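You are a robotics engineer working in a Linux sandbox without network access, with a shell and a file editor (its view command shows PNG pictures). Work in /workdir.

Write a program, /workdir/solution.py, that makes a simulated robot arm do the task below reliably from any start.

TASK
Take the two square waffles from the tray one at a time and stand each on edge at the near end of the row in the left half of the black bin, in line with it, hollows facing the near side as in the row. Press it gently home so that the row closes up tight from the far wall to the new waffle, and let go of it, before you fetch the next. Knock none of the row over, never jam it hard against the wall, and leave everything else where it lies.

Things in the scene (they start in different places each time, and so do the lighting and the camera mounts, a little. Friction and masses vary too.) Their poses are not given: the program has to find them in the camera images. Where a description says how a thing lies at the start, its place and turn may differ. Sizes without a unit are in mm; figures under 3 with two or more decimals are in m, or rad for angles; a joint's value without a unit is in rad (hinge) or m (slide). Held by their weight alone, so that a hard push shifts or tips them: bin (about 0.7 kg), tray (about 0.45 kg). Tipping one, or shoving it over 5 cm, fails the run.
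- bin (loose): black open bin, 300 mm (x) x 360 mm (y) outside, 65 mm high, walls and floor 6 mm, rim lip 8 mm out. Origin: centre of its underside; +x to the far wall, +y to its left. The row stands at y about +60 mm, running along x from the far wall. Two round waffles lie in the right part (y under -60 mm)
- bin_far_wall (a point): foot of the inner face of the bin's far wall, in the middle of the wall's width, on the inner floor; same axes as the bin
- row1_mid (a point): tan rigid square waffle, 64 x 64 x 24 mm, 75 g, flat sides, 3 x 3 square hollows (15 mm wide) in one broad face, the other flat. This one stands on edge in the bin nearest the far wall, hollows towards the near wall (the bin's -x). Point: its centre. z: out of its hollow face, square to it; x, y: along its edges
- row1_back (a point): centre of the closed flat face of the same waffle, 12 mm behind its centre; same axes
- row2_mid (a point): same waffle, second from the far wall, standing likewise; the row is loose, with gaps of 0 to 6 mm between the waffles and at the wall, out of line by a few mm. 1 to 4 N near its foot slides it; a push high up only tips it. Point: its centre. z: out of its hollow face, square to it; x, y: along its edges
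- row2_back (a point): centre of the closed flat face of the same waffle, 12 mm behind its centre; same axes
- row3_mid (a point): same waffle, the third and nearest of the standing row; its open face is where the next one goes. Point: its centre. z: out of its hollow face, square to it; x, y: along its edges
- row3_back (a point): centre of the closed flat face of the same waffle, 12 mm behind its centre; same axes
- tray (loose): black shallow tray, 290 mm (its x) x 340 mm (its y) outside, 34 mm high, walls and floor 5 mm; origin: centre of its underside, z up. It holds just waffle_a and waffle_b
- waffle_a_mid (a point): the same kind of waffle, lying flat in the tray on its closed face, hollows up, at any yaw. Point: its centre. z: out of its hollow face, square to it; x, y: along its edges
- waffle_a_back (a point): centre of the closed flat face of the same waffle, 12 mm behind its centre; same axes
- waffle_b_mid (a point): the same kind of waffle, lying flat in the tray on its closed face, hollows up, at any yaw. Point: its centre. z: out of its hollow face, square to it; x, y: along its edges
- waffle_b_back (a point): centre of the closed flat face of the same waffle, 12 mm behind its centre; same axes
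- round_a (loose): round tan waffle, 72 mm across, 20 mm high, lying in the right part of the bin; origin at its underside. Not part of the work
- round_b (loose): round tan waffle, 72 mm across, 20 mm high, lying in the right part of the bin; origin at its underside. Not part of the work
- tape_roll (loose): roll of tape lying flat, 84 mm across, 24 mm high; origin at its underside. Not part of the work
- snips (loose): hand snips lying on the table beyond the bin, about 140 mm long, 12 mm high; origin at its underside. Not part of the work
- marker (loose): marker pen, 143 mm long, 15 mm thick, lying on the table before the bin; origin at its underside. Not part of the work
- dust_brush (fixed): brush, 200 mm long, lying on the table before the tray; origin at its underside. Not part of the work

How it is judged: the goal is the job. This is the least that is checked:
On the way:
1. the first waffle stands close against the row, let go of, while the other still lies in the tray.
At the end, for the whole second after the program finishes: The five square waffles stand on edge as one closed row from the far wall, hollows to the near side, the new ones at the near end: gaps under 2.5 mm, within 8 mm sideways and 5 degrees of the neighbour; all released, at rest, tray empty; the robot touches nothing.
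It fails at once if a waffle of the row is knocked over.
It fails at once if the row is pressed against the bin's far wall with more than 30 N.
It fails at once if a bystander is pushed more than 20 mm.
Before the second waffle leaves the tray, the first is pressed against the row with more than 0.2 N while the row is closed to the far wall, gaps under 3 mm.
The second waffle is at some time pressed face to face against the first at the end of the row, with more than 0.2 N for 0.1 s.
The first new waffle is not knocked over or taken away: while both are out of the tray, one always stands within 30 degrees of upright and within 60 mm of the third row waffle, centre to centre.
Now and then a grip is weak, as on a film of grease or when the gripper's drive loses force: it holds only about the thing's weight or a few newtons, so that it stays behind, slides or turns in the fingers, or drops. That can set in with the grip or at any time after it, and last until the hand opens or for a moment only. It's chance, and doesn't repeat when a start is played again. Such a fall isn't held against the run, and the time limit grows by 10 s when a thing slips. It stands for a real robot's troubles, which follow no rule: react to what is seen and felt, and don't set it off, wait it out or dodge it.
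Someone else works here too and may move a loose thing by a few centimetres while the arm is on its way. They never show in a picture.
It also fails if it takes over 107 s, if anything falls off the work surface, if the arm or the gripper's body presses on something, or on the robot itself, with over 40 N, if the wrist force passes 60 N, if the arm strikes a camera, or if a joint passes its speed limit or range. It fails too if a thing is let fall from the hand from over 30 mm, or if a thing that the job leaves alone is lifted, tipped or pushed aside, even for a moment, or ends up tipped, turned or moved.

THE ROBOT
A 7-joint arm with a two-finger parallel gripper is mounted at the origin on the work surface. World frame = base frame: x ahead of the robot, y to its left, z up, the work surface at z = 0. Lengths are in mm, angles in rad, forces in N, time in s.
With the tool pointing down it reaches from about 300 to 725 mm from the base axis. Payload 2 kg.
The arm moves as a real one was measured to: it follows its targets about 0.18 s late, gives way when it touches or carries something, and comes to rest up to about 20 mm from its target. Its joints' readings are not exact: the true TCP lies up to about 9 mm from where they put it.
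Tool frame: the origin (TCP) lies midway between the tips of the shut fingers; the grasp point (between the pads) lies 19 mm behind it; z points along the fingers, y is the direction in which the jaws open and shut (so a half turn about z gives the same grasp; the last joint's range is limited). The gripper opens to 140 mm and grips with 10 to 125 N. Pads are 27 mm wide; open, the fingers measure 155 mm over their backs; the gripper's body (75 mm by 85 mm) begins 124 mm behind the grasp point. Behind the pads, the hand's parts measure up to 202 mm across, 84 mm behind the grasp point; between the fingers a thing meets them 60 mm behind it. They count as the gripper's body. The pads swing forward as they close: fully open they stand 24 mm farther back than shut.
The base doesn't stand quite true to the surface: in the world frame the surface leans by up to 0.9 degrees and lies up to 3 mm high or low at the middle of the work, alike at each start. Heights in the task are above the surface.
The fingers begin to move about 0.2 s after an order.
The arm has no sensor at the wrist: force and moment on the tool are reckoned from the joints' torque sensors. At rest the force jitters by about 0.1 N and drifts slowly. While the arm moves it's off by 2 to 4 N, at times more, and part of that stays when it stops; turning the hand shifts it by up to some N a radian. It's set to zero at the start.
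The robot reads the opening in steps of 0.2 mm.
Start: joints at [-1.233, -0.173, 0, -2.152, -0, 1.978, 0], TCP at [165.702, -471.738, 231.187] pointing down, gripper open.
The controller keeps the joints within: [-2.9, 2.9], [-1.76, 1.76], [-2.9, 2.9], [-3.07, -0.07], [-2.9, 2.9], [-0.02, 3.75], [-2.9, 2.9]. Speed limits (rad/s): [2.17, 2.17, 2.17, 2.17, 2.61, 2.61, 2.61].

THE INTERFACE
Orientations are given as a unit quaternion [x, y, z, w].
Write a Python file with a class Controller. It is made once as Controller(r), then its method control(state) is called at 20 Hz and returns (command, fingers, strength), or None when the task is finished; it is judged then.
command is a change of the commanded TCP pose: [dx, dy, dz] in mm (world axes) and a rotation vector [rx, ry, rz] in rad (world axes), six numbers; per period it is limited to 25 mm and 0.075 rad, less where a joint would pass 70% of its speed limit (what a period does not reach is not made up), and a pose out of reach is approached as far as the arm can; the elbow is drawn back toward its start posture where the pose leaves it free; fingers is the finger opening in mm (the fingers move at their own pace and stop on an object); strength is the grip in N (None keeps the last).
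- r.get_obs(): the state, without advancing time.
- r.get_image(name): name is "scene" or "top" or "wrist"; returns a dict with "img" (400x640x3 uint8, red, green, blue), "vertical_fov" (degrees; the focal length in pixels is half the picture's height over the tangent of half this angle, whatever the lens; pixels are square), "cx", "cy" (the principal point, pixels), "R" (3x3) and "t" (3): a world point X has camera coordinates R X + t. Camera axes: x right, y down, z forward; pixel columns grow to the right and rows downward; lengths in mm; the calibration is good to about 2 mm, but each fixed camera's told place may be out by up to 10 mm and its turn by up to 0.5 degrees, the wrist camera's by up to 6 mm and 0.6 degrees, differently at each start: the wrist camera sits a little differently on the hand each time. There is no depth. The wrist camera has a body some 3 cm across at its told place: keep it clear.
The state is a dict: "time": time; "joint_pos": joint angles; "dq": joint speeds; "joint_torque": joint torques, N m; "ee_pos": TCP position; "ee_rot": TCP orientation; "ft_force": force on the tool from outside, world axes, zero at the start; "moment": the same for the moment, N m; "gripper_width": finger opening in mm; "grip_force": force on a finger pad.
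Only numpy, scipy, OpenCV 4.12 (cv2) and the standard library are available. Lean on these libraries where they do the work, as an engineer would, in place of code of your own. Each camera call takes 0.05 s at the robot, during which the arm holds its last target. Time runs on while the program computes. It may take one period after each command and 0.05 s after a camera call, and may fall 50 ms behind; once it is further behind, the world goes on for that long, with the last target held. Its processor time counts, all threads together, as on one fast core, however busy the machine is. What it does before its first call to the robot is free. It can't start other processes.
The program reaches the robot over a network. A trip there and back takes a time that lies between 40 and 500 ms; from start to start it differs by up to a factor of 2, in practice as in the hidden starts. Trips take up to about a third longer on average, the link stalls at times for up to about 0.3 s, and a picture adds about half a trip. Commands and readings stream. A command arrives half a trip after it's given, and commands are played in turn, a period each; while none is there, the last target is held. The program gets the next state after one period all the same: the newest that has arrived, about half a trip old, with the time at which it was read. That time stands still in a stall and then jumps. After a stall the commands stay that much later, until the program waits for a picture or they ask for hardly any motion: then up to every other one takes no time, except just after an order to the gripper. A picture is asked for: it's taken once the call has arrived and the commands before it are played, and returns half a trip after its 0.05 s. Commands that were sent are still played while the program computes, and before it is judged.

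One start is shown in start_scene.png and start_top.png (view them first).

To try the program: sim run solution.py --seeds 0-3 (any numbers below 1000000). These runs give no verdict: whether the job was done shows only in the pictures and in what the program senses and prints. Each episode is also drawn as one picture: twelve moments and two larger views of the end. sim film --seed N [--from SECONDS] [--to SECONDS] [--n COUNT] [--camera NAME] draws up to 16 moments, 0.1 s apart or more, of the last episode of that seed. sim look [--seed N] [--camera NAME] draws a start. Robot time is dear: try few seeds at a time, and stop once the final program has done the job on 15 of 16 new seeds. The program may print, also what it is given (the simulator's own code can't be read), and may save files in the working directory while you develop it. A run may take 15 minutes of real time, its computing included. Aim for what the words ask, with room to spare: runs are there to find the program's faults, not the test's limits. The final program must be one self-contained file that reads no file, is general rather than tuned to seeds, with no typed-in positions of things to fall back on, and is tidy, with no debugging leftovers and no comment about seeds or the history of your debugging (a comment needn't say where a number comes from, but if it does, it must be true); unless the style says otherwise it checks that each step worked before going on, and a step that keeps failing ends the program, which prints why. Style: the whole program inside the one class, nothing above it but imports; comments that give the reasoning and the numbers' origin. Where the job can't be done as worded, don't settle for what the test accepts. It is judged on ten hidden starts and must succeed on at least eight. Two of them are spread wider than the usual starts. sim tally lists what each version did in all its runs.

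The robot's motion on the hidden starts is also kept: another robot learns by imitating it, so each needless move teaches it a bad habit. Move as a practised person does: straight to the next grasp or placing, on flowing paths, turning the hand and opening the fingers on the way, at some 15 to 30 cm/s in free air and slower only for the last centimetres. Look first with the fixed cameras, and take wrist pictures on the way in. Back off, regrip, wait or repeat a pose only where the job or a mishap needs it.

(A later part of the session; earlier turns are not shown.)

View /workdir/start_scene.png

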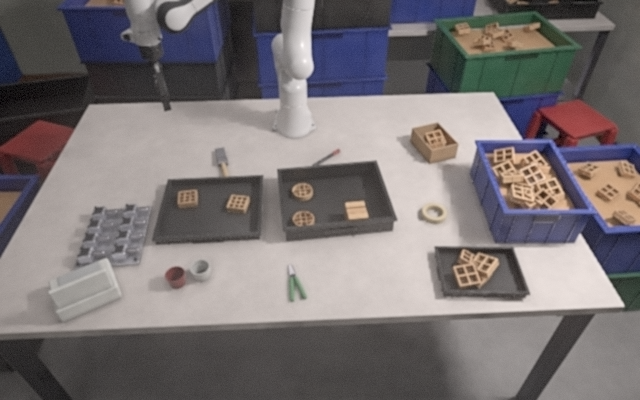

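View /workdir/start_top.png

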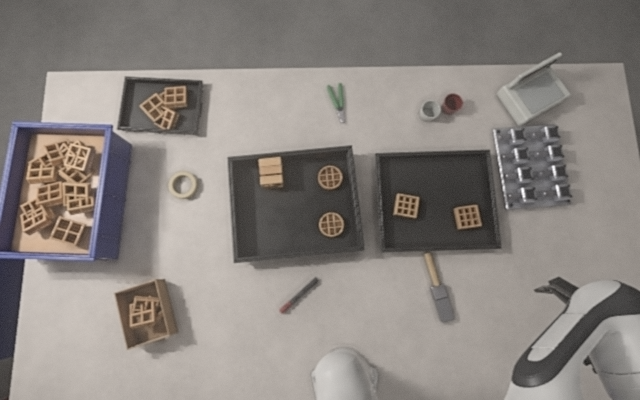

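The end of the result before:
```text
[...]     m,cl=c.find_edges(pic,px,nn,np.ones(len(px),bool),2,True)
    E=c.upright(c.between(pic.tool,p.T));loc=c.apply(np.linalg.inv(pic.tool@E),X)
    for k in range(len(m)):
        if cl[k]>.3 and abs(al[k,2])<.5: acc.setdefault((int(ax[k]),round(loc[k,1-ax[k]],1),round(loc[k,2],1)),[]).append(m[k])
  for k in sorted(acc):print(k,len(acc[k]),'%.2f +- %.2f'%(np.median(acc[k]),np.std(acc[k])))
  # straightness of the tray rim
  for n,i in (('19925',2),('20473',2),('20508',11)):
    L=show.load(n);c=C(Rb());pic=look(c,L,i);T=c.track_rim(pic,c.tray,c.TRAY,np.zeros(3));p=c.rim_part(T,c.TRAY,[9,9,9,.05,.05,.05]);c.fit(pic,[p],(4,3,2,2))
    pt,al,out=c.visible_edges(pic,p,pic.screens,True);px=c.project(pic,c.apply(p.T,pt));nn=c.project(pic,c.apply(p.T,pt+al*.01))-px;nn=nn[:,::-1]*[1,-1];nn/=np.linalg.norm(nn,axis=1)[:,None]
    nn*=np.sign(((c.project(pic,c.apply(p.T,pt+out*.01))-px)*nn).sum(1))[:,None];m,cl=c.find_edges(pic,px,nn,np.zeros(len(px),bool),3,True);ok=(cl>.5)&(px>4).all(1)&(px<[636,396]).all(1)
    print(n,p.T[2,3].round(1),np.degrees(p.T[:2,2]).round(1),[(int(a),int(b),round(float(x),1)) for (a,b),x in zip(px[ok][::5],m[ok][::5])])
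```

```bash
cd /workdir/dev; sed -n 275,420p part1.py; cat rp.py show.py fin.py; ls ../data | wc -l
```

```bash
cd /workdir/dev; cat last.txt; ls ../data; python show.py 21607
```

```text
    def follow(self, poses, bump=10.0):
        """Play a timed path, watching for the loss of the waffle and for a bump: a change of
        force beyond the few newtons by which the reading is off while the arm moves."""
        before = np.array(self.state["ft_force"])
        for ref in poses:
            if np.linalg.norm(self.state["ft_force"] - before) > bump:
                self.ref, self.pace = self.measured(), np.zeros(6)
                raise self.Mishap("the hand ran into something")
            if self.holding and self.state["gripper_width"] < 50:
                self.holding = False
                raise self.Mishap("the waffle slipped out of the fingers")
            if np.linalg.norm(self.difference(self.ref, self.history[-1])[:3]) > 50:
                raise self.GiveUp("the arm cannot follow its path")
            yield self.servo(ref)

    def hold(self, seconds):
        yield from self.follow([self.ref] * round(seconds / self.DT), np.inf)

    def brake(self):
        """Come to rest softly after a path was broken off."""
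        self.push, pace = np.zeros(3), self.pace
        for share in np.linspace(0.8, 0, 5):
            yield self.servo(self.moved(self.ref, share * pace[:3], share * pace[3:]))

    def path(self, via, goal, q_goal=None, speed=280.0, end_speed=None):
        """A timed Bezier path from the present pose, rounding the via points, to goal.

        With q_goal the hand turns as it would if the joints went there in step. That keeps big
        turns inside the last joint's range and clear of the stretched-out wrist. end_speed
        caps the speed over the last 15 mm.
        """
        u = np.linspace(0, 1, 41)
        knots = [self.ref[:3, 3], *np.repeat(np.reshape(via, (-1, 3)), 2, axis=0), goal[:3, 3]]
        curve = BPoly(np.array(knots)[:, None], [0, 1])
        q = self.joints_toward(self.q_model, self.ref, 0, 3)
        turn = self.difference(goal, self.ref)[3:]

        def poses_at(stations):
            if q_goal is None:  # the turn is over before the last stretch
                shares = self.ease(stations / 0.75)
                poses = [self.moved(self.ref, 0, share * turn) for share in shares]
            else:
                poses = [self.kinematics(q + share * (q_goal - q))[0] for share in self.ease(stations)]
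            for T, point in zip(poses, curve(stations)):
                T[:3, 3] = point
            return poses

        # The least time for each piece, from the caps on speed, on turning and on the joints.
        samples = poses_at(u)
        moves = np.array([self.difference(A, B) for A, B in zip(samples[1:], samples)])
        lengths, turns = np.linalg.norm(moves.reshape(-1, 2, 3), axis=2).T
        cap = np.interp(np.cumsum(lengths[::-1])[::-1], [10, 60], [end_speed or speed, speed])
        joints = [q]
        for T in samples[1:]:
            joints.append(self.joints_toward(joints[-1], T, 0, 1, 0.3))
        joint_time = np.max(np.abs(np.diff(joints, axis=0)) / (0.52 * self.Q_SPEED), axis=1)
        pieces = np.linalg.norm([lengths / cap, turns / 1.2, joint_time], 8, axis=0)
        clock = np.concatenate([[0], np.cumsum(pieces + 1e-4)])

        # A Hann window over the steady progress gives a soft start and stop.
        ramp = np.hanning(15)
        progress = np.cumsum(np.convolve(np.ones(int(clock[-1] / self.DT) + 1), ramp[1:-1]))
        return poses_at(np.interp(progress / progress[-1] * clock[-1], clock, u))

    # ------------------------------------------------------------------ pictures

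    def picture(self, name):
        """A picture with its camera pose and two channels. Brightness is sharp, but a shaded
        waffle can be as dark as the bin. Tan, the share of red over blue, is blurred by a few
        pixels but marks waffles in any light."""
        shot = self.robot.get_image(name)
        for _ in range(5):  # the arm settles on its last target while the picture travels
            self.advance_model()
        red, green, blue = cv2.split(shot["img"].astype(np.float32))
        view = np.eye(4)
        view[:3, :3], view[:3, 3] = shot["R"], shot["t"]
        return SimpleNamespace(
            camera=np.linalg.inv(view), screens=[], size=np.array(red.shape[::-1]),
            focal=len(red) / 2 / np.tan(np.radians(shot["vertical_fov"]) / 2),
            centre=np.array([shot["cx"], shot["cy"]]),
            table=np.percentile(red[::4, ::4], 97), bright=cv2.GaussianBlur((red + green) / 2, (0, 0), 0.6),
            tan=np.clip((red - blue) / (cv2.GaussianBlur(red, (0, 0), 1.5) + 25) / 0.28, 0, 1))

    def wrist_picture(self):
        """The hand's pose at that instant follows from the camera's told pose."""
        pic = self.picture("wrist")
        self.state = self.robot.get_obs()
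        pic.tool = pic.camera @ np.linalg.inv(self.told_mount)
        pic.camera = pic.tool @ self.mount
        pic.screens = self.hand_boxes(pic.tool, self.state["gripper_width"])
        return pic

    def project(self, pic, points):
        local = (np.asarray(points) - pic.camera[:3, 3]) @ pic.camera[:3, :3]
        return local[..., :2] / np.maximum(local[..., 2:], 1) * pic.focal + pic.centre

    def back_project(self, pic, pixel, height):
        ray = pic.camera[:3, :3] @ np.append((pixel - pic.centre) / pic.focal, 1)
        return pic.camera[:3, 3] + ray * (height - pic.camera[2, 3]) / ray[2]

    def hidden(self, pic, points, boxes):
        """Which points have one of the boxes between them and the camera (slab test)."""
        if not boxes:
            return np.zeros(len(points), bool)
        poses, halves = (np.array(a) for a in zip(*boxes))
        eye = (pic.camera[None, None, :3, 3] - poses[:, None, :3, 3]) @ poses[:, :3, :3]
        rays = (points - pic.camera[:3, 3]) @ poses[:, :3, :3] + 1e-9
        a, b = (-halves[:, None] - eye) / rays, (halves[:, None] - eye) / rays
        enter, leave = np.minimum(a, b).max(2), np.maximum(a, b).min(2)
        return ((enter < leave) & (enter < 0.995) & (leave > 0)).any(0)

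    def paint(self, image, pixels, value):
        hull = cv2.convexHull(np.int32(np.clip(pixels, -2000, 2000) * 16))
        cv2.fillConvexPoly(image, hull, value, cv2.LINE_8, 4)

    def box_edges(self, half, spacing, centre=(0, 0, 0)):
        """An edge model is an array of samples, five vectors each: the point, the edge's
        direction, the normals of the two faces that meet there, and the way out of the thing."""
        samples = []
        for axis, s1, s2 in product(range(3), (-1, 1), (-1, 1)):
            along, n1, n2 = np.roll(np.eye(3), -axis, 0) * [[1], [s1], [s2]]
            count = int(2 * half[axis] / spacing)
            for s in (np.arange(count) - (count - 1) / 2) * spacing:
                samples.append([centre + s * along + (n1 + n2) * half, along, n1, n2, n1 + n2])
        return np.array(samples)

    def make_waffle_edges(self):
        """Measured in close pictures: the outer edges are rounded off by about 0.2 mm, the outer
        walls are 5.5 mm thick, and the inner ribs are 4 mm thick and lie about 1.5 mm lower."""
        samples = []
        for axis, i, j, side, s in product((0, 1), (-1, 0, 1), (-1, 0, 1), (-1, 1), (-4, 0, 4)):
            along, across = np.eye(3)[axis], np.eye(3)[1 - axis]
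            offset = 19 * j + 7.5 * side
            top = 12 if abs(offset) > 20 else 10.5
            point = (19 * i + s) * along + offset * across + top * self.UP
            samples.append([point, along, self.UP, self.UP, -side * across])
        return np.concatenate([self.box_edges(self.WAFFLE - 0.2, 4), samples])

    def part(self, T, edges, sigma, axes=np.eye(3), is_waffle=False, reach=np.inf):
        """Something to fit: a waffle, or a black thing before a bright ground. sigma says how
        far it may lie from T, along and about the axes; reach caps its search, in pixels."""
        return SimpleNamespace(T=T, edges=edges, sigma=np.array(sigma, float), axes=axes,
                               is_waffle=is_waffle, reach=reach, score=0.0, seen=0)

    def waffle_part(self, T, sigma, **options):
        return self.part(T, self.waffle_edges, sigma, is_waffle=True, **options)
# replays the logged pictures through the current vision code
import os;os.environ['OPENBLAS_NUM_THREADS']='1'
import show,sys,pickle,glob,numpy as np,cv2
from show import Controller
class Rb:
    def get_image(s,n): return s.d
    def get_obs(s): return s.o
class C(Controller):
    def fit(s,pic,parts,reaches,screens=()):
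        Controller.fit(s,pic,parts,reaches,screens);s.F.append((s.idx,pic.camera.copy(),[*pic.screens,*screens],[dict(vars(p)) for p in parts]))
def replay(n,cls=C,quiet=False):
    L=show.load(n);r=Rb();c=cls(r);c.F=[];j=0;P=(lambda *a:0) if quiet else print;res=[]
    for i,(name,t,d) in enumerate(L['shots'][:-1]):
        snap=pickle.loads(L['ev'][i]);r.d=d;c.idx=i
        if i==0: c.state=snap['state'];c.calibrate_wrist();continue
        if i==1: c.survey();P(n,'top slack %.1f'%c.slack(c.row),'scores',[round(float(p['score']),2) for f in c.F for p in f[3]]);continue
        if name!='wrist':continue
        r.o=L['obs'][j];j+=1;snap.pop('mount');vars(c).update(snap);pic=c.wrist_picture();c.holding=r.o['grip_force']>1;z=pic.tool[2,3]
        if c.holding:
            slip=c.measure_held(pic);hs=max(f[3][0]['score'] for f in c.F if f[0]==i);h=c.held
            row=c.row if z>80 else [c.slot(k,T[1,3]) for k,T in enumerate(c.row)];b0=c.bin
            rim,W=c.measure_row(pic,row,z>80)
            P('  %2d %s held %.2f'%(i,'look ' if z>80 else 'press',hs),h[:3,3].round(1),'lean %.1f'%np.degrees(np.arctan2(-h[2,0],-h[2,2])),'rim %.2f end %.2f'%(rim.score,W[-1].score),'slack %.1f'%c.slack(c.row),'bin z %.1f'%c.bin[2,3],np.degrees(c.bin[:2,2]).round(1),'' if z>80 else (c.difference(c.between(c.bin,pic.tool@h),c.next_slot())*np.repeat([1,57],3)).round(1))
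        elif pic.tool[1,3]<0:
            W=snap.get('last_seen')
            if W is None:continue
            p=c.find_waffle(pic,W,np.radians([0,-13,13,-26,26,-39,39]),60,c.other_waffles());P('  %2d pick %.2f'%(i,p.score),(p.T-W)[:3,3].round(1),np.degrees(p.T[:2,2]).round(1))
        else:
            row=list(c.row)
            if 'last_seen' in snap: row.append(c.slot(len(row),row[-1][1,3]))
            rim,W=c.measure_row(pic,row,True);P('  %2d free rim %.2f end %.2f'%(i,rim.score,W[-1].score),'slacks',np.round([c.slack(c.row[:k+1]) for k in range(len(row))],1),'bin z %.1f'%c.bin[2,3],np.degrees(c.bin[:2,2]).round(1))
    L['fits']=c.F;return L
if __name__=='__main__':
    for n in sys.argv[1:]: L=replay(n)
    show.shots(L,z=1.3)
import pickle,glob,sys,os
from plot import *
exec(open('/workdir/solution.py').read())
np.set_printoptions(precision=2,suppress=True,linewidth=160)
c=Controller(None)
def load(n): 
    return pickle.load(open(sorted(glob.glob('/workdir/data/run_*%s*'%n),key=os.path.getmtime)[-1],'rb'))
def meas(st): c.state=st;return c.measured()
def curves(L,t0=0,t1=999):
    K=[k for k in L['ticks'] if t0<=k['st']['time']<=t1];t=np.array([k['st']['time'] for k in K]);g=lambda n:np.array([k['st'][n] for k in K])
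    M=[meas(k['st']) for k in K];e=np.array([c.difference(M[i],K[max(0,i-6)]['ref']) for i in range(len(K))])
    b=np.array([k['bias'] for k in K])
    P=[('pos',t,g('ee_pos')-(0 if t1==999 else g('ee_pos')[-1])),('err',t,np.clip(e[:,:3],-8,8)),('rot err',t,np.clip(np.degrees(e[:,3:]),-3,3)),('bias',t,b[:,:3]),('F',t,g('ft_force')),('w,grip',t,np.c_[g('gripper_width'),g('grip_force')])]
    if t1==999:P+=[('q',t,g('joint_pos')),('speed,cpu ms',t,np.c_[np.r_[0,np.linalg.norm(np.diff(g('ee_pos'),axis=0),axis=1)/np.maximum(np.diff(t),.02)],[k['cpu']*1000 for k in K]])]
    plot(P,'/workdir/pics/a.png',H=190)
def shots(L,sel=None,z=1.5,crop=(slice(20,400),slice(120,560)),cols=3):
    out=[]
    for i,(n,t,d) in enumerate(L['shots']):
        if (sel and i not in sel) or (not sel and i<2):continue
        im=cv2.resize(d['img'][crop],None,fx=z,fy=z,interpolation=cv2.INTER_CUBIC)[...,::-1].copy();y=14
        FF=[x for x in L['fits'] if x[0]==i];one=[x for x in FF if len(x[3])==1 and x[3][0]['is_waffle']];many=[x for x in FF if len(x[3])>1]
        FF=[x for x in FF if len(x[3])==1 and not x[3][0]['is_waffle']][-1:]+sorted(one,key=lambda x:x[3][0]['score']**2*x[3][0]['seen'])[-1:]+sorted(many,key=lambda x:x[3][-1]['score'])[-1:]
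        for j,cam,scr,parts in FF:
            pic=SimpleNamespace(camera=cam,focal=200/np.tan(np.radians(d['vertical_fov']/2)),centre=np.array([d['cx'],d['cy']]))
            parts=[SimpleNamespace(**p) for p in parts]
            for p in parts:
                e=c.visible_edges(pic,p,scr+[(q.T,c.WAFFLE) for q in parts if q is not p and q.is_waffle],True)
                for u in c.project(pic,c.apply(p.T,e[0])): cv2.circle(im,tuple(np.int32(np.clip((u+.5-[crop[1].start,crop[0].start])*z-.5,-999,3000)*16)),12,(0,255,0) if p.is_waffle else (255,0,255),-1,cv2.LINE_AA,4)
            y+=14;cv2.putText(im,' '.join('%.2f/%d'%(p.score,p.seen) for p in parts),(2,y),0,.45,(0,255,255))
        cv2.putText(im,'%d %s %.1f'%(i,n,t),(2,14),0,.5,(0,0,255));out.append(im)
    while len(out)%cols:out.append(out[0]*0)
    cv2.imwrite('/workdir/pics/b.png',np.vstack([np.hstack(out[i:i+cols]) for i in range(0,len(out),cols)]))
if __name__=='__main__':
    L=load(sys.argv[1] if len(sys.argv)>1 else '');curves(L,*map(float,sys.argv[2:4]));shots(L,z=1.1,cols=4)
# start and end of each run side by side, plus how far the bin moved (top camera)
from show import *
class Rb:
    def get_image(s,n): return s.d
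out=[]
for n in sys.argv[1:]:
    L=load(n);c.robot=r=Rb();r.d=L['shots'][1][2];p0=c.picture('top');B,T=c.find_containers(p0)
    r.d=L['shots'][-1][2];p1=c.picture('top');D=[]
    for X,sh in((B,c.BIN),(T,c.TRAY)):
        p=c.rim_part(X,sh,[10,10,.01,1e-5,1e-5,.03]);c.fit(p1,[p],(6,4,3,2,2));D.append((c.difference(p.T,X)*[1,1,1,1,1,57])[[0,1,5]].round(1))
    print(n,'bin moved',D[0],'tray',D[1])
    w=[s for s in L['shots'] if s[0]=='wrist'][-1][2]['img'][100:330,240:440]
    a=cv2.resize(w,None,fx=2.2,fy=2.2,interpolation=cv2.INTER_CUBIC)[...,::-1].copy();cv2.putText(a,n,(2,14),0,.5,(0,0,255));out.append(a)
while len(out)%4:out.append(out[0]*0)
cv2.imwrite('../pics/b.png',np.vstack([np.hstack(out[i:i+4]) for i in range(0,len(out),4)]))
29
```

```text
seed 3: ran (29.57 s, 0.78 s of it while the program computed)
  peaks (forces smoothed over 0.04 s; joint_speed as a share of its limit): {'wrist_N': 5.16, 'joint_speed': 0.55}
  printed:
    DBG press t 11.6 meet 9.6 over 0.2 past -4.3 felt 5.4
    DBG pressed True 1.0 [-4.6 -0.3 -1.7  0.5]
    DBG released 0.71 [-6.3 -0.5 -0.9  0.5]
    DBG press t 25.1 meet 0.1 over 0.3 past -3.0 felt 2.5
    DBG pressed True 0.7 [-4.6 -1.5 -1.7  0.7]
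    DBG released 0.65 [-4.5 -2.1 -1.1  0.3]
    DBG final 0.77 [-0.9  1.4  0.9  0.3 -1.4] [60.1 60.8 62.  61.6 61.9]
    Done: 5 waffles stand in a closed row.
    log 21379_16696
seed 5: ran (29.72 s, 0.79 s of it while the program computed)
  peaks (forces smoothed over 0.04 s; joint_speed as a share of its limit): {'wrist_N': 5.79, 'joint_speed': 0.51}
  printed:
    DBG press t 12.0 meet 7.2 over 0.7 past 0.4 felt 4.3
    DBG pressed True 0.3 [-1.2 -0.7 -1.2  0.3]
    DBG released 0.66 [-0.3  0.1 -0.1  0.2]
    DBG press t 25.2 meet -0.2 over 1.7 past 0.4 felt 2.4
    DBG pressed True 0.8 [-0.9 -0.4  0.1  0.4]
    DBG released 0.6 [-0.2  1.3  1.6  0.5]
    DBG final 0.74 [ 2.7  1.9  2.   1.6 -1.1] [56.7 59.3 57.2 59.3 61.1]
    Done: 5 waffles stand in a closed row.
    log 21380_16697
seed 6: ran (30.31 s, 0.68 s of it while the program computed)
  peaks (forces smoothed over 0.04 s; joint_speed as a share of its limit): {'wrist_N': 4.71, 'joint_speed': 0.53}
  printed:
    DBG press t 12.1 meet 9.5 over 0.8 past 0.4 felt 4.1
    DBG pressed True 0.9 [-1.7 -2.2 -1.5  0.4]
    DBG released 0.61 [-5.5 -2.5 -0.8  0.7]
    DBG press t 25.9 meet 1.0 over 1.3 past 0.7 felt 2.4
    DBG pressed True 0.3 [-0.7 -1.  -1.1  0.4]
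    DBG released 0.82 [-2.   0.   0.1  1.3]
    DBG final 0.86 [-0.1  2.   1.9  2.1 -0.5] [56.7 61.3 57.1 58.8 61.1]
    Done: 5 waffles stand in a closed row.
    log 21388_16702
seed 7: ran (39.03 s, 1.15 s of it while the program computed)
  peaks (forces smoothed over 0.04 s; joint_speed as a share of its limit): {'wrist_N': 6.88, 'joint_speed': 0.56}
  printed:
    DBG press t 12.3 meet 2.3 over 1.7 past -3.2 felt 3.7
    DBG pressed True 1.5 [-3.5  3.2 -2.5  0.6]
    DBG released 0.72 [-3.8  2.2  0.1  1.6]
    At 20.4 s the waffle slipped out of the fingers.
    DBG press t 29.8 meet 2.4 over 0.0 past -7.6 felt 4.3
    DBG pressed False 1.6 [-7.3 -0.2 -1.1  0.6]
    DBG press t 34.8 meet 0.7 over 2.0 past 4.1 felt 2.4
    DBG pressed True 0.8 [ 3.2 -2.5 -2.3  0.2]
    DBG released 0.68 [ 1.6 -2.3  0.9  0.7]
    DBG final 0.8 [2.2 2.1 1.8 3.7 2.4] [62.9 62.9 65.3 66.9 66.9]
    Done: 5 waffles stand in a closed row.
    log 21455_16700
seed 8: ran (32.81 s, 0.99 s of it while the program computed)
  peaks (forces smoothed over 0.04 s; joint_speed as a share of its limit): {'wrist_N': 6.82, 'joint_speed': 0.55}
  printed:
    DBG press t 12.8 meet 9.3 over 1.1 past -2.2 felt 4.3
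    DBG pressed True 1.6 [-5.  -6.1 -1.3  0.9]
    DBG press t 15.0 meet 3.9 over 0.2 past -3.3 felt 5.5
    DBG pressed True 0.2 [-4.5 -1.1 -1.   0.2]
    DBG released 0.68 [-5.  -1.4 -0.1  0.5]
    DBG press t 28.5 meet -0.6 over 0.7 past -1.2 felt 2.1
    DBG pressed True 2.5 [-4.  -2.2 -1.5  0.6]
    DBG released 0.7 [-2.4 -1.9  1.   0. ]
    DBG final 0.83 [ 2.7  2.2  1.6  1.1 -1.1] [58.8 56.6 62.  60.6 60.3]
    Done: 5 waffles stand in a closed row.
    log 21525_18187
seed 9: ran (46.28 s, 3.79 s of it while the program computed)
  peaks (forces smoothed over 0.04 s; joint_speed as a share of its limit): {'wrist_N': 13.87, 'joint_speed': 0.54}
  printed:
    DBG press t 11.5 meet 8.8 over 1.0 past 2.2 felt 2.0
    DBG pressed True 6.6 [-3.1 -0.6  6.   1. ]
    At 11.7 s the waffle slid in the fingers.
    At 13.5 s the waffle is not where it was seen.
    DBG press t 42.6 meet -0.4 over 0.7 past -4.0 felt 2.4
    DBG pressed True 4.3 [-6.7  0.7 -2.3  0.4]
    At 42.9 s the waffle slid in the fingers.
    At 44.5 s the hand ran into something.
    Stopped: the waffle is still not in the row after 5 tries
    log 21607_18190
seed 10: ran (29.32 s, 0.53 s of it while the program computed)
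  peaks (forces smoothed over 0.04 s; joint_speed as a share of its limit): {'wrist_N': 6.13, 'joint_speed': 0.55}
  printed:
    DBG press t 12.6 meet 9.5 over 0.4 past -1.4 felt 5.6
    DBG pressed True 1.6 [-1.6 -1.  -0.1  0.4]
    DBG released 0.68 [-2.5 -0.6  1.1  0.4]
    DBG press t 25.2 meet 0.4 over 0.7 past -0.3 felt 2.1
    DBG pressed True 0.4 [-1.4 -0.2 -1.7  0.3]
    DBG released 0.76 [-0.9  0.9  1.4  0.4]
    DBG final 0.83 [ 0.3  2.3  2.2  1.9 -0.4] [62.4 60.8 61.  62.9 65. ]
    Done: 5 waffles stand in a closed row.
    log 21516_18336
seed 11: ran (29.48 s, 0.84 s of it while the program computed)
  peaks (forces smoothed over 0.04 s; joint_speed as a share of its limit): {'wrist_N': 4.35, 'joint_speed': 0.54}
  printed:
    DBG press t 12.7 meet 4.4 over 3.4 past 4.6 felt 2.2
    DBG pressed True 2.1 [ 1.3 -1.4 -1.4  0.4]
    DBG released 0.57 [ 1.5 -1.4  0.1  1.7]
    DBG press t 25.6 meet 0.2 over 1.7 past 1.8 felt 2.3
    DBG pressed True 0.4 [ 0.4 -0.3 -1.1  0.3]
    DBG released 0.61 [-0.5  0.1  0.5  0.3]
    DBG final 0.74 [ 0.3 -0.1 -0.  -0.1 -2.7] [60.5 57.5 58.3 58.9 61.5]
    Done: 5 waffles stand in a closed row.
    log 21587_19476
8 run
fit.npy
id.pkl
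p1.pkl
p2.pkl
run_19057_4226.pkl
run_19738_5145.pkl
run_19925_5923.pkl
run_20328_7042.pkl
run_20361_7037.pkl
run_20473_7043.pkl
run_20508_7035.pkl
run_21172_12211.pkl
run_21183_12209.pkl
run_21202_12208.pkl
run_21205_12212.pkl
run_21379_16696.pkl
run_21380_16697.pkl
run_21388_16702.pkl
run_21455_16700.pkl
run_21516_18336.pkl
run_21525_18187.pkl
run_21587_19476.pkl
run_21607_18190.pkl
start_0_993.pkl
start_1_991.pkl
start_2_990.pkl
start_3_992.pkl
start_4_1372.pkl
start_5_1537.pkl
```

View /workdir/pics/b.png

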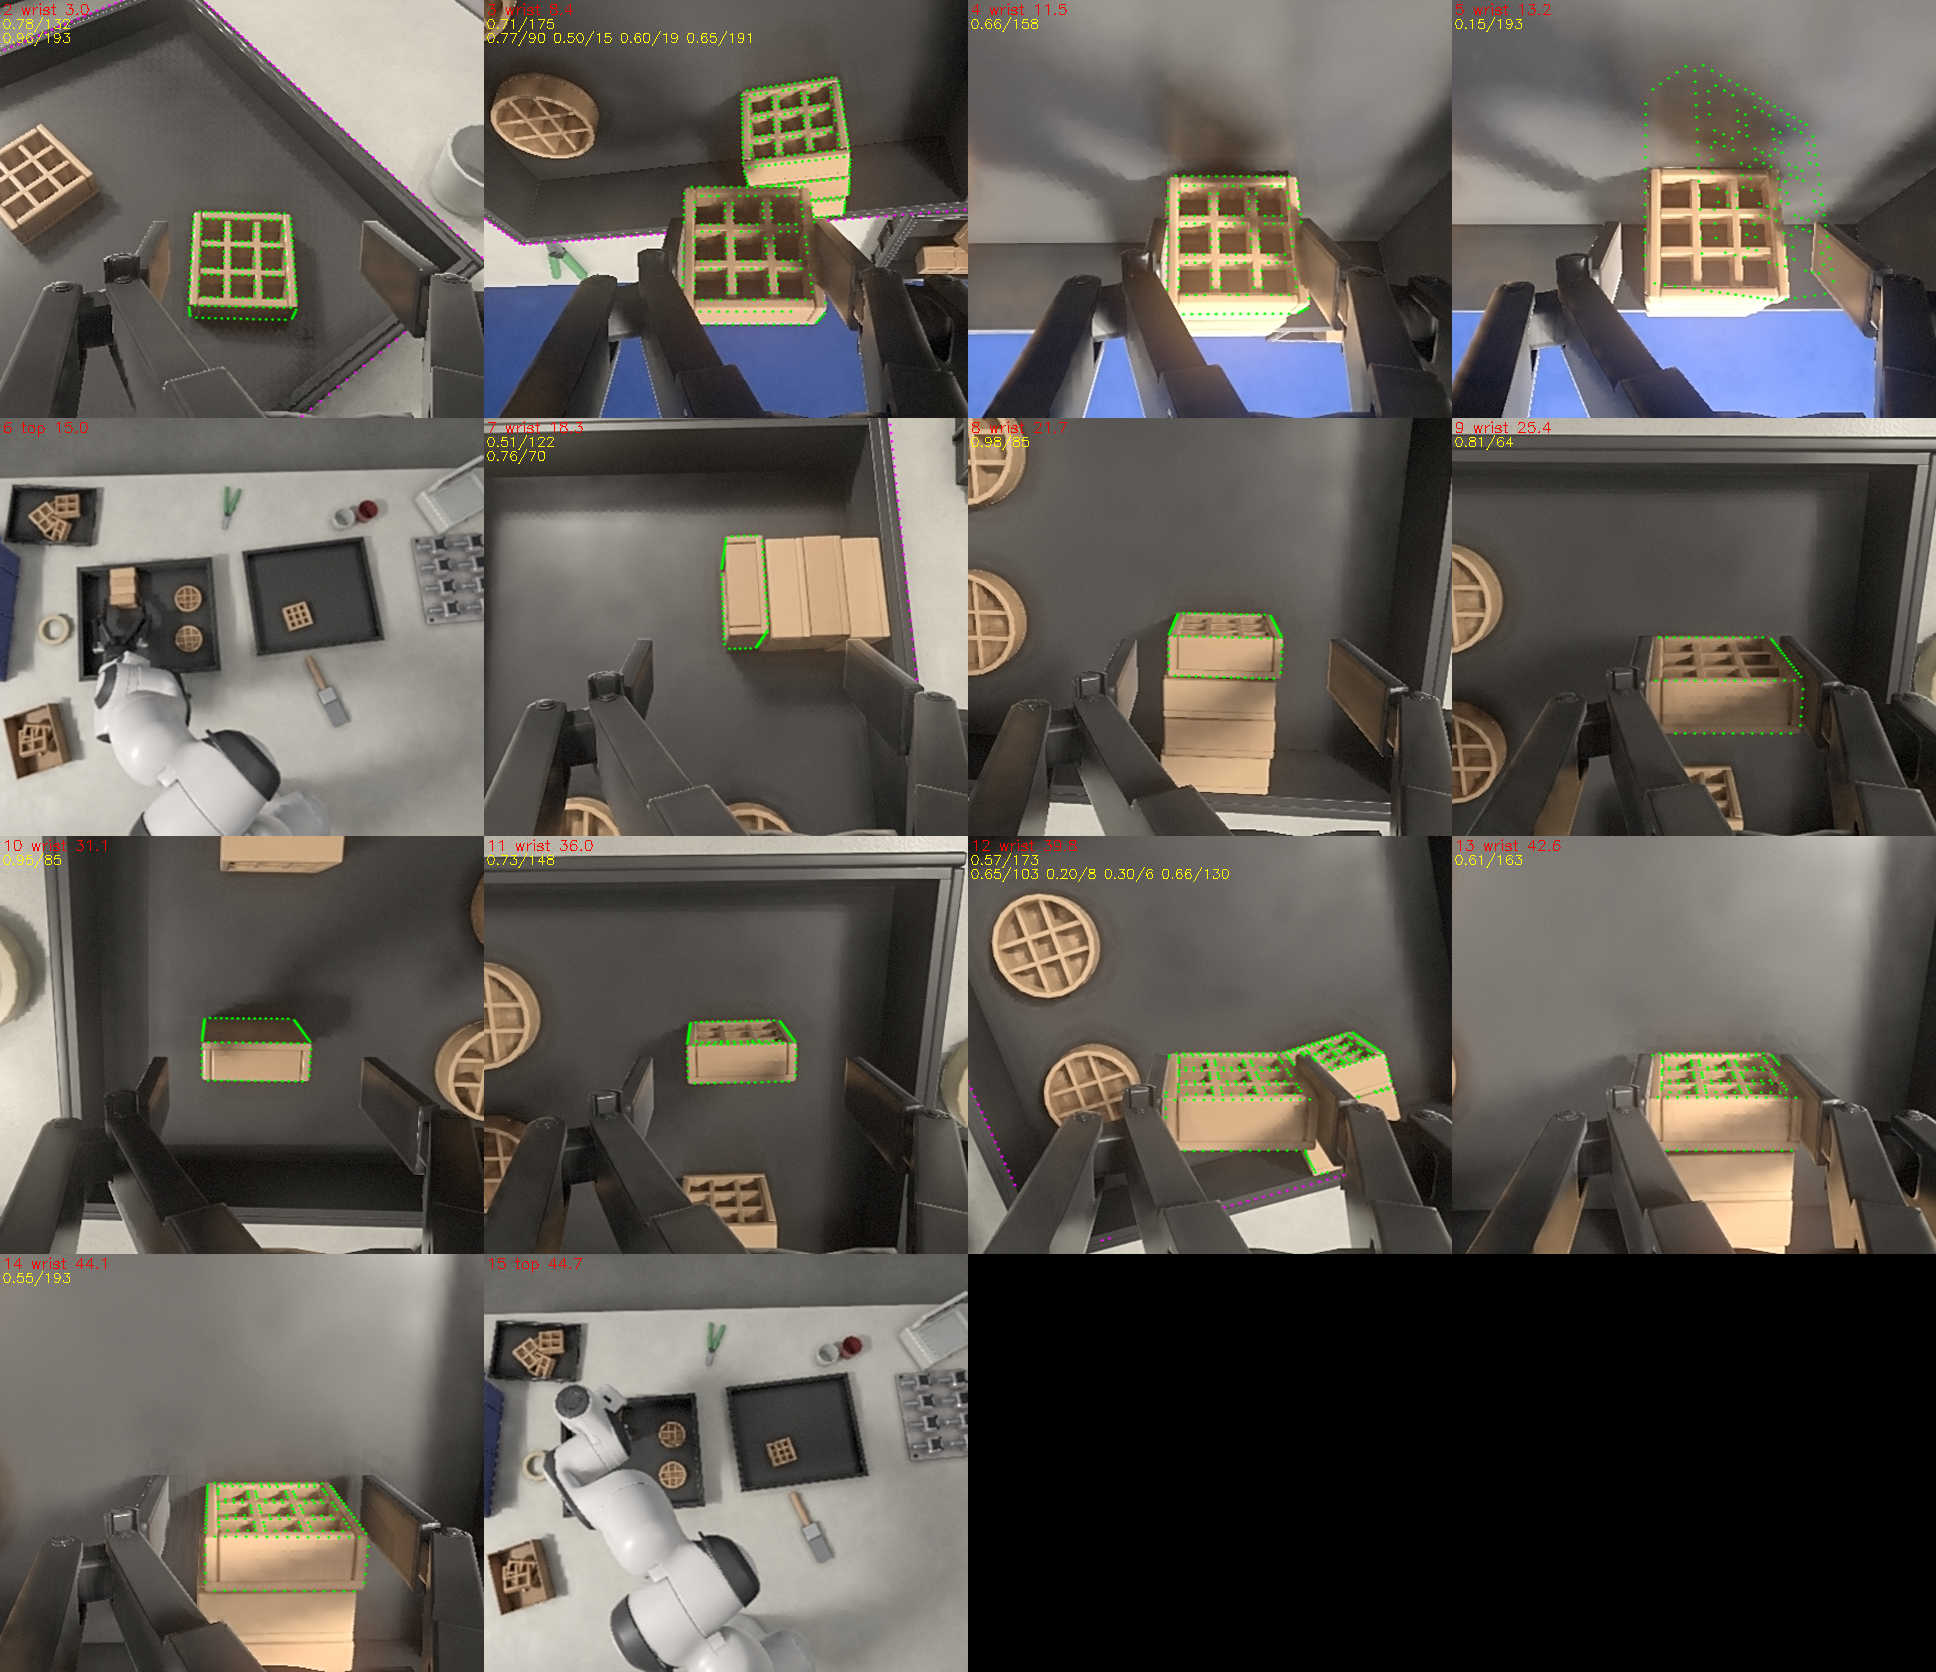

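```bash
cd /workdir/dev; cat > rib.py <<'E'
from rp import *
from types import SimpleNamespace as NS
import glob
for n in ['21607','21379','21455','21525','21587']:
    L=show.load(n);c=C(Rb())
    ribs=c.waffle_edges[-216:]
    for i,(nm,t,d) in enumerate(L['shots']):
        if nm!='wrist' or i<2: continue
        one=[x for x in L['fits'] if x[0]==i and len(x[3])==1 and x[3][0]['is_waffle']]
        if not one: continue
        j,cam,scr,(p,)=max(one,key=lambda x:x[3][0]['score']**2*x[3][0]['seen'])
        c.robot.d=d;pic=Controller.picture(c,'wrist');pic.camera=cam;T=p['T']
        s=cam[:3,3]-T[:3,3];tw=s@T[:3,2]
        F=T if tw>0 else T@c.pose(turn=(np.pi,0,0))
        pt,al,_,_,out=ribs.transpose(1,0,2);k=~c.hidden(pic,c.apply(F,pt),scr)
        if k.sum()<5: continue
        _,px,nn,_=c.draw_edges(pic,F,(pt[k],al[k],out[k]))
        m,cl=c.find_edges(pic,px,nn,True,1)
        print(n,i,'cos %.2f'%((abs(tw)-12)/np.linalg.norm(s)),'hollow' if tw>0 else 'plain ',k.sum(),'med %.2f  >.15: %.2f >.4: %.2f'%(np.median(cl),(cl>.15).mean(),(cl>.4).mean()))
    b=np.array([k['bias'] for k in L['ticks']]);print('bias range',b[:,:3].min(0),b[:,:3].max(0),np.degrees(abs(b[:,3:]).max(0)))
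# tray lip
for n in ['21607','21379','21455','21525','21587','21380']:
    L=show.load(n);c=C(Rb());c.F=[];c.idx=1;c.robot.d=L['shots'][1][2];pic=c.picture('top');B,T=c.find_containers(pic);r=[]
    for X,sh in ((B,c.BIN),(T,c.TRAY)):
      for lip in (3,4,5,6,7,8,9,10):
        s=NS(**{**vars(sh),'lip':lip});p=c.rim_part(X,s,[10,10,.1,1e-4,1e-4,.05]);c.fit(pic,[p],(4,3,2,2,2));e=c.visible_edges(pic,p,[],True);_,px,nn,sl=c.draw_edges(pic,p.T,e);m,cl=c.find_edges(pic,px,nn,False,2);ok=cl>.3
        r.append('%d:%.2f/%.1f'%(lip,p.score,np.mean(m[ok]/np.linalg.norm(sl[ok,:2],axis=1))))
      r.append('\n     ')
    print(n,*r)
E
python rib.py
```

```text
21607 2 cos 0.87 hollow 216 med 1.00  >.15: 0.91 >.4: 0.88
21607 3 cos 0.87 hollow 199 med 1.00  >.15: 0.78 >.4: 0.68
21607 4 cos 0.90 hollow 201 med 0.79  >.15: 0.74 >.4: 0.59
21607 5 cos 0.51 hollow 216 med 0.00  >.15: 0.17 >.4: 0.10
21607 7 cos 0.07 plain  216 med 0.64  >.15: 0.84 >.4: 0.65
21607 8 cos 0.22 plain  216 med 0.61  >.15: 0.78 >.4: 0.62
21607 9 cos 0.30 plain  176 med 0.67  >.15: 0.89 >.4: 0.67
21607 10 cos 0.24 plain  216 med 0.29  >.15: 0.57 >.4: 0.40
21607 11 cos 0.23 hollow 216 med 0.73  >.15: 0.83 >.4: 0.66
21607 12 cos 0.34 hollow 197 med 0.43  >.15: 0.79 >.4: 0.51
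21607 13 cos 0.31 hollow 190 med 0.63  >.15: 0.83 >.4: 0.62
21607 14 cos 0.36 hollow 216 med 0.46  >.15: 0.80 >.4: 0.56
bias range [-4.84 -2.46 -1.95] [ 0.8   2.47 14.16] [0.58 0.81 0.52]
21379 2 cos 0.85 hollow 216 med 1.00  >.15: 0.94 >.4: 0.89
21379 3 cos 0.86 hollow 198 med 1.00  >.15: 0.89 >.4: 0.74
21379 4 cos 0.86 hollow 197 med 0.64  >.15: 0.75 >.4: 0.62
21379 5 cos 0.86 hollow 216 med 0.99  >.15: 0.90 >.4: 0.75
21379 6 cos 0.82 hollow 216 med 1.00  >.15: 0.94 >.4: 0.92
21379 7 cos 0.82 hollow 197 med 1.00  >.15: 0.90 >.4: 0.75
21379 8 cos 0.81 hollow 197 med 0.60  >.15: 0.76 >.4: 0.60
21379 9 cos 0.82 hollow 216 med 0.75  >.15: 0.85 >.4: 0.69
bias range [-3.78 -2.38 -1.37] [1.28 0.48 1.47] [0.24 0.29 0.35]
21455 2 cos 0.82 hollow 216 med 1.00  >.15: 0.93 >.4: 0.88
21455 3 cos 0.83 hollow 197 med 1.00  >.15: 0.86 >.4: 0.77
21455 4 cos 0.82 hollow 197 med 0.72  >.15: 0.78 >.4: 0.61
21455 5 cos 0.83 hollow 216 med 0.85  >.15: 0.91 >.4: 0.74
21455 6 cos 0.82 hollow 216 med 1.00  >.15: 0.92 >.4: 0.90
21455 7 cos 0.82 hollow 216 med 1.00  >.15: 0.94 >.4: 0.91
21455 8 cos 0.82 hollow 197 med 0.95  >.15: 0.87 >.4: 0.72
21455 9 cos 0.82 hollow 199 med 0.63  >.15: 0.80 >.4: 0.62
21455 10 cos 0.83 hollow 197 med 0.89  >.15: 0.85 >.4: 0.70
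21455 11 cos 0.82 hollow 198 med 0.60  >.15: 0.77 >.4: 0.57
21455 12 cos 0.84 hollow 216 med 0.97  >.15: 0.86 >.4: 0.73
bias range [-5.75 -3.14 -1.4 ] [1.81 2.   1.99] [0.69 0.43 0.43]
21525 2 cos 0.83 hollow 216 med 1.00  >.15: 0.98 >.4: 0.95
21525 3 cos 0.83 hollow 198 med 1.00  >.15: 0.83 >.4: 0.73
21525 4 cos 0.83 hollow 197 med 0.67  >.15: 0.70 >.4: 0.58
21525 5 cos 0.83 hollow 197 med 0.74  >.15: 0.73 >.4: 0.59
21525 6 cos 0.83 hollow 216 med 0.79  >.15: 0.79 >.4: 0.63
21525 7 cos 0.80 hollow 216 med 1.00  >.15: 0.92 >.4: 0.88
21525 8 cos 0.83 hollow 200 med 1.00  >.15: 0.84 >.4: 0.71
21525 9 cos 0.83 hollow 200 med 0.74  >.15: 0.73 >.4: 0.64
21525 10 cos 0.84 hollow 216 med 0.76  >.15: 0.78 >.4: 0.62
bias range [-4.86 -1.79 -2.31] [1.6  4.9  3.02] [0.29 0.45 0.39]
21587 2 cos 0.82 hollow 216 med 1.00  >.15: 0.94 >.4: 0.90
21587 3 cos 0.84 hollow 198 med 1.00  >.15: 0.78 >.4: 0.68
21587 4 cos 0.84 hollow 197 med 0.61  >.15: 0.72 >.4: 0.61
21587 5 cos 0.85 hollow 216 med 0.35  >.15: 0.65 >.4: 0.48
21587 6 cos 0.82 hollow 216 med 1.00  >.15: 0.96 >.4: 0.91
21587 7 cos 0.84 hollow 197 med 1.00  >.15: 0.80 >.4: 0.71
21587 8 cos 0.84 hollow 197 med 0.60  >.15: 0.76 >.4: 0.60
21587 9 cos 0.85 hollow 216 med 0.61  >.15: 0.79 >.4: 0.61
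bias range [-1.17 -2.32 -1.97] [1.31 0.2  3.47] [0.32 0.42 0.31]
21607 3:0.50/0.1 4:0.50/2.5 5:0.50/3.1 6:0.50/3.2 7:0.52/2.2 8:1.00/1.2 9:1.00/0.2 10:1.00/-0.8 
      3:0.50/3.4 4:0.50/3.6 5:0.50/2.6 6:0.97/1.6 7:1.00/0.6 8:1.00/-0.4 9:1.00/-1.4 10:0.61/-2.4 
     
21379 3:0.51/-0.3 4:0.50/0.3 5:0.50/0.9 6:0.50/2.2 7:0.50/2.0 8:0.76/1.3 9:0.88/0.5 10:0.89/-0.5 
      3:0.56/0.2 4:0.62/0.6 5:0.54/1.7 6:0.53/1.9 7:0.63/1.5 8:0.83/0.8 9:0.86/0.1 10:0.80/-0.8 
     
21455 3:0.50/-0.1 4:0.50/0.6 5:0.50/3.1 6:0.50/2.7 7:0.73/1.8 8:1.00/0.8 9:1.00/-0.2 10:1.00/-1.2 
      3:0.38/3.5 4:0.43/3.5 5:0.50/2.3 6:0.74/1.7 7:1.00/0.8 8:1.00/-0.2 9:1.00/-1.2 10:0.53/-2.2 
     
21525 3:0.50/0.0 4:0.50/-0.0 5:0.50/3.7 6:0.50/3.5 7:0.50/2.5 8:0.97/1.5 9:1.00/0.5 10:1.00/-0.5 
      3:0.51/1.3 4:0.50/3.8 5:0.50/3.3 6:0.50/2.4 7:0.96/1.4 8:0.98/0.4 9:0.98/-0.5 10:0.90/-1.5 
     
21587 3:0.50/-0.0 4:0.50/1.6 5:0.50/3.3 6:0.50/2.6 7:0.94/1.6 8:0.99/0.6 9:0.99/-0.4 10:0.98/-1.4 
      3:0.49/2.9 4:0.49/3.2 5:0.49/2.9 6:0.80/1.9 7:0.99/0.8 8:0.99/-0.1 9:0.99/-1.1 10:0.67/-1.9 
     
21380 3:0.25/4.0 4:0.30/3.8 5:0.47/3.1 6:0.48/2.3 7:0.94/1.3 8:0.97/0.3 9:0.97/-0.7 10:0.87/-1.7 
      3:0.50/3.8 4:0.50/2.8 5:0.95/1.8 6:1.00/0.8 7:1.00/-0.2 8:1.00/-1.2 9:0.57/-2.2 10:0.50/-3.2
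```

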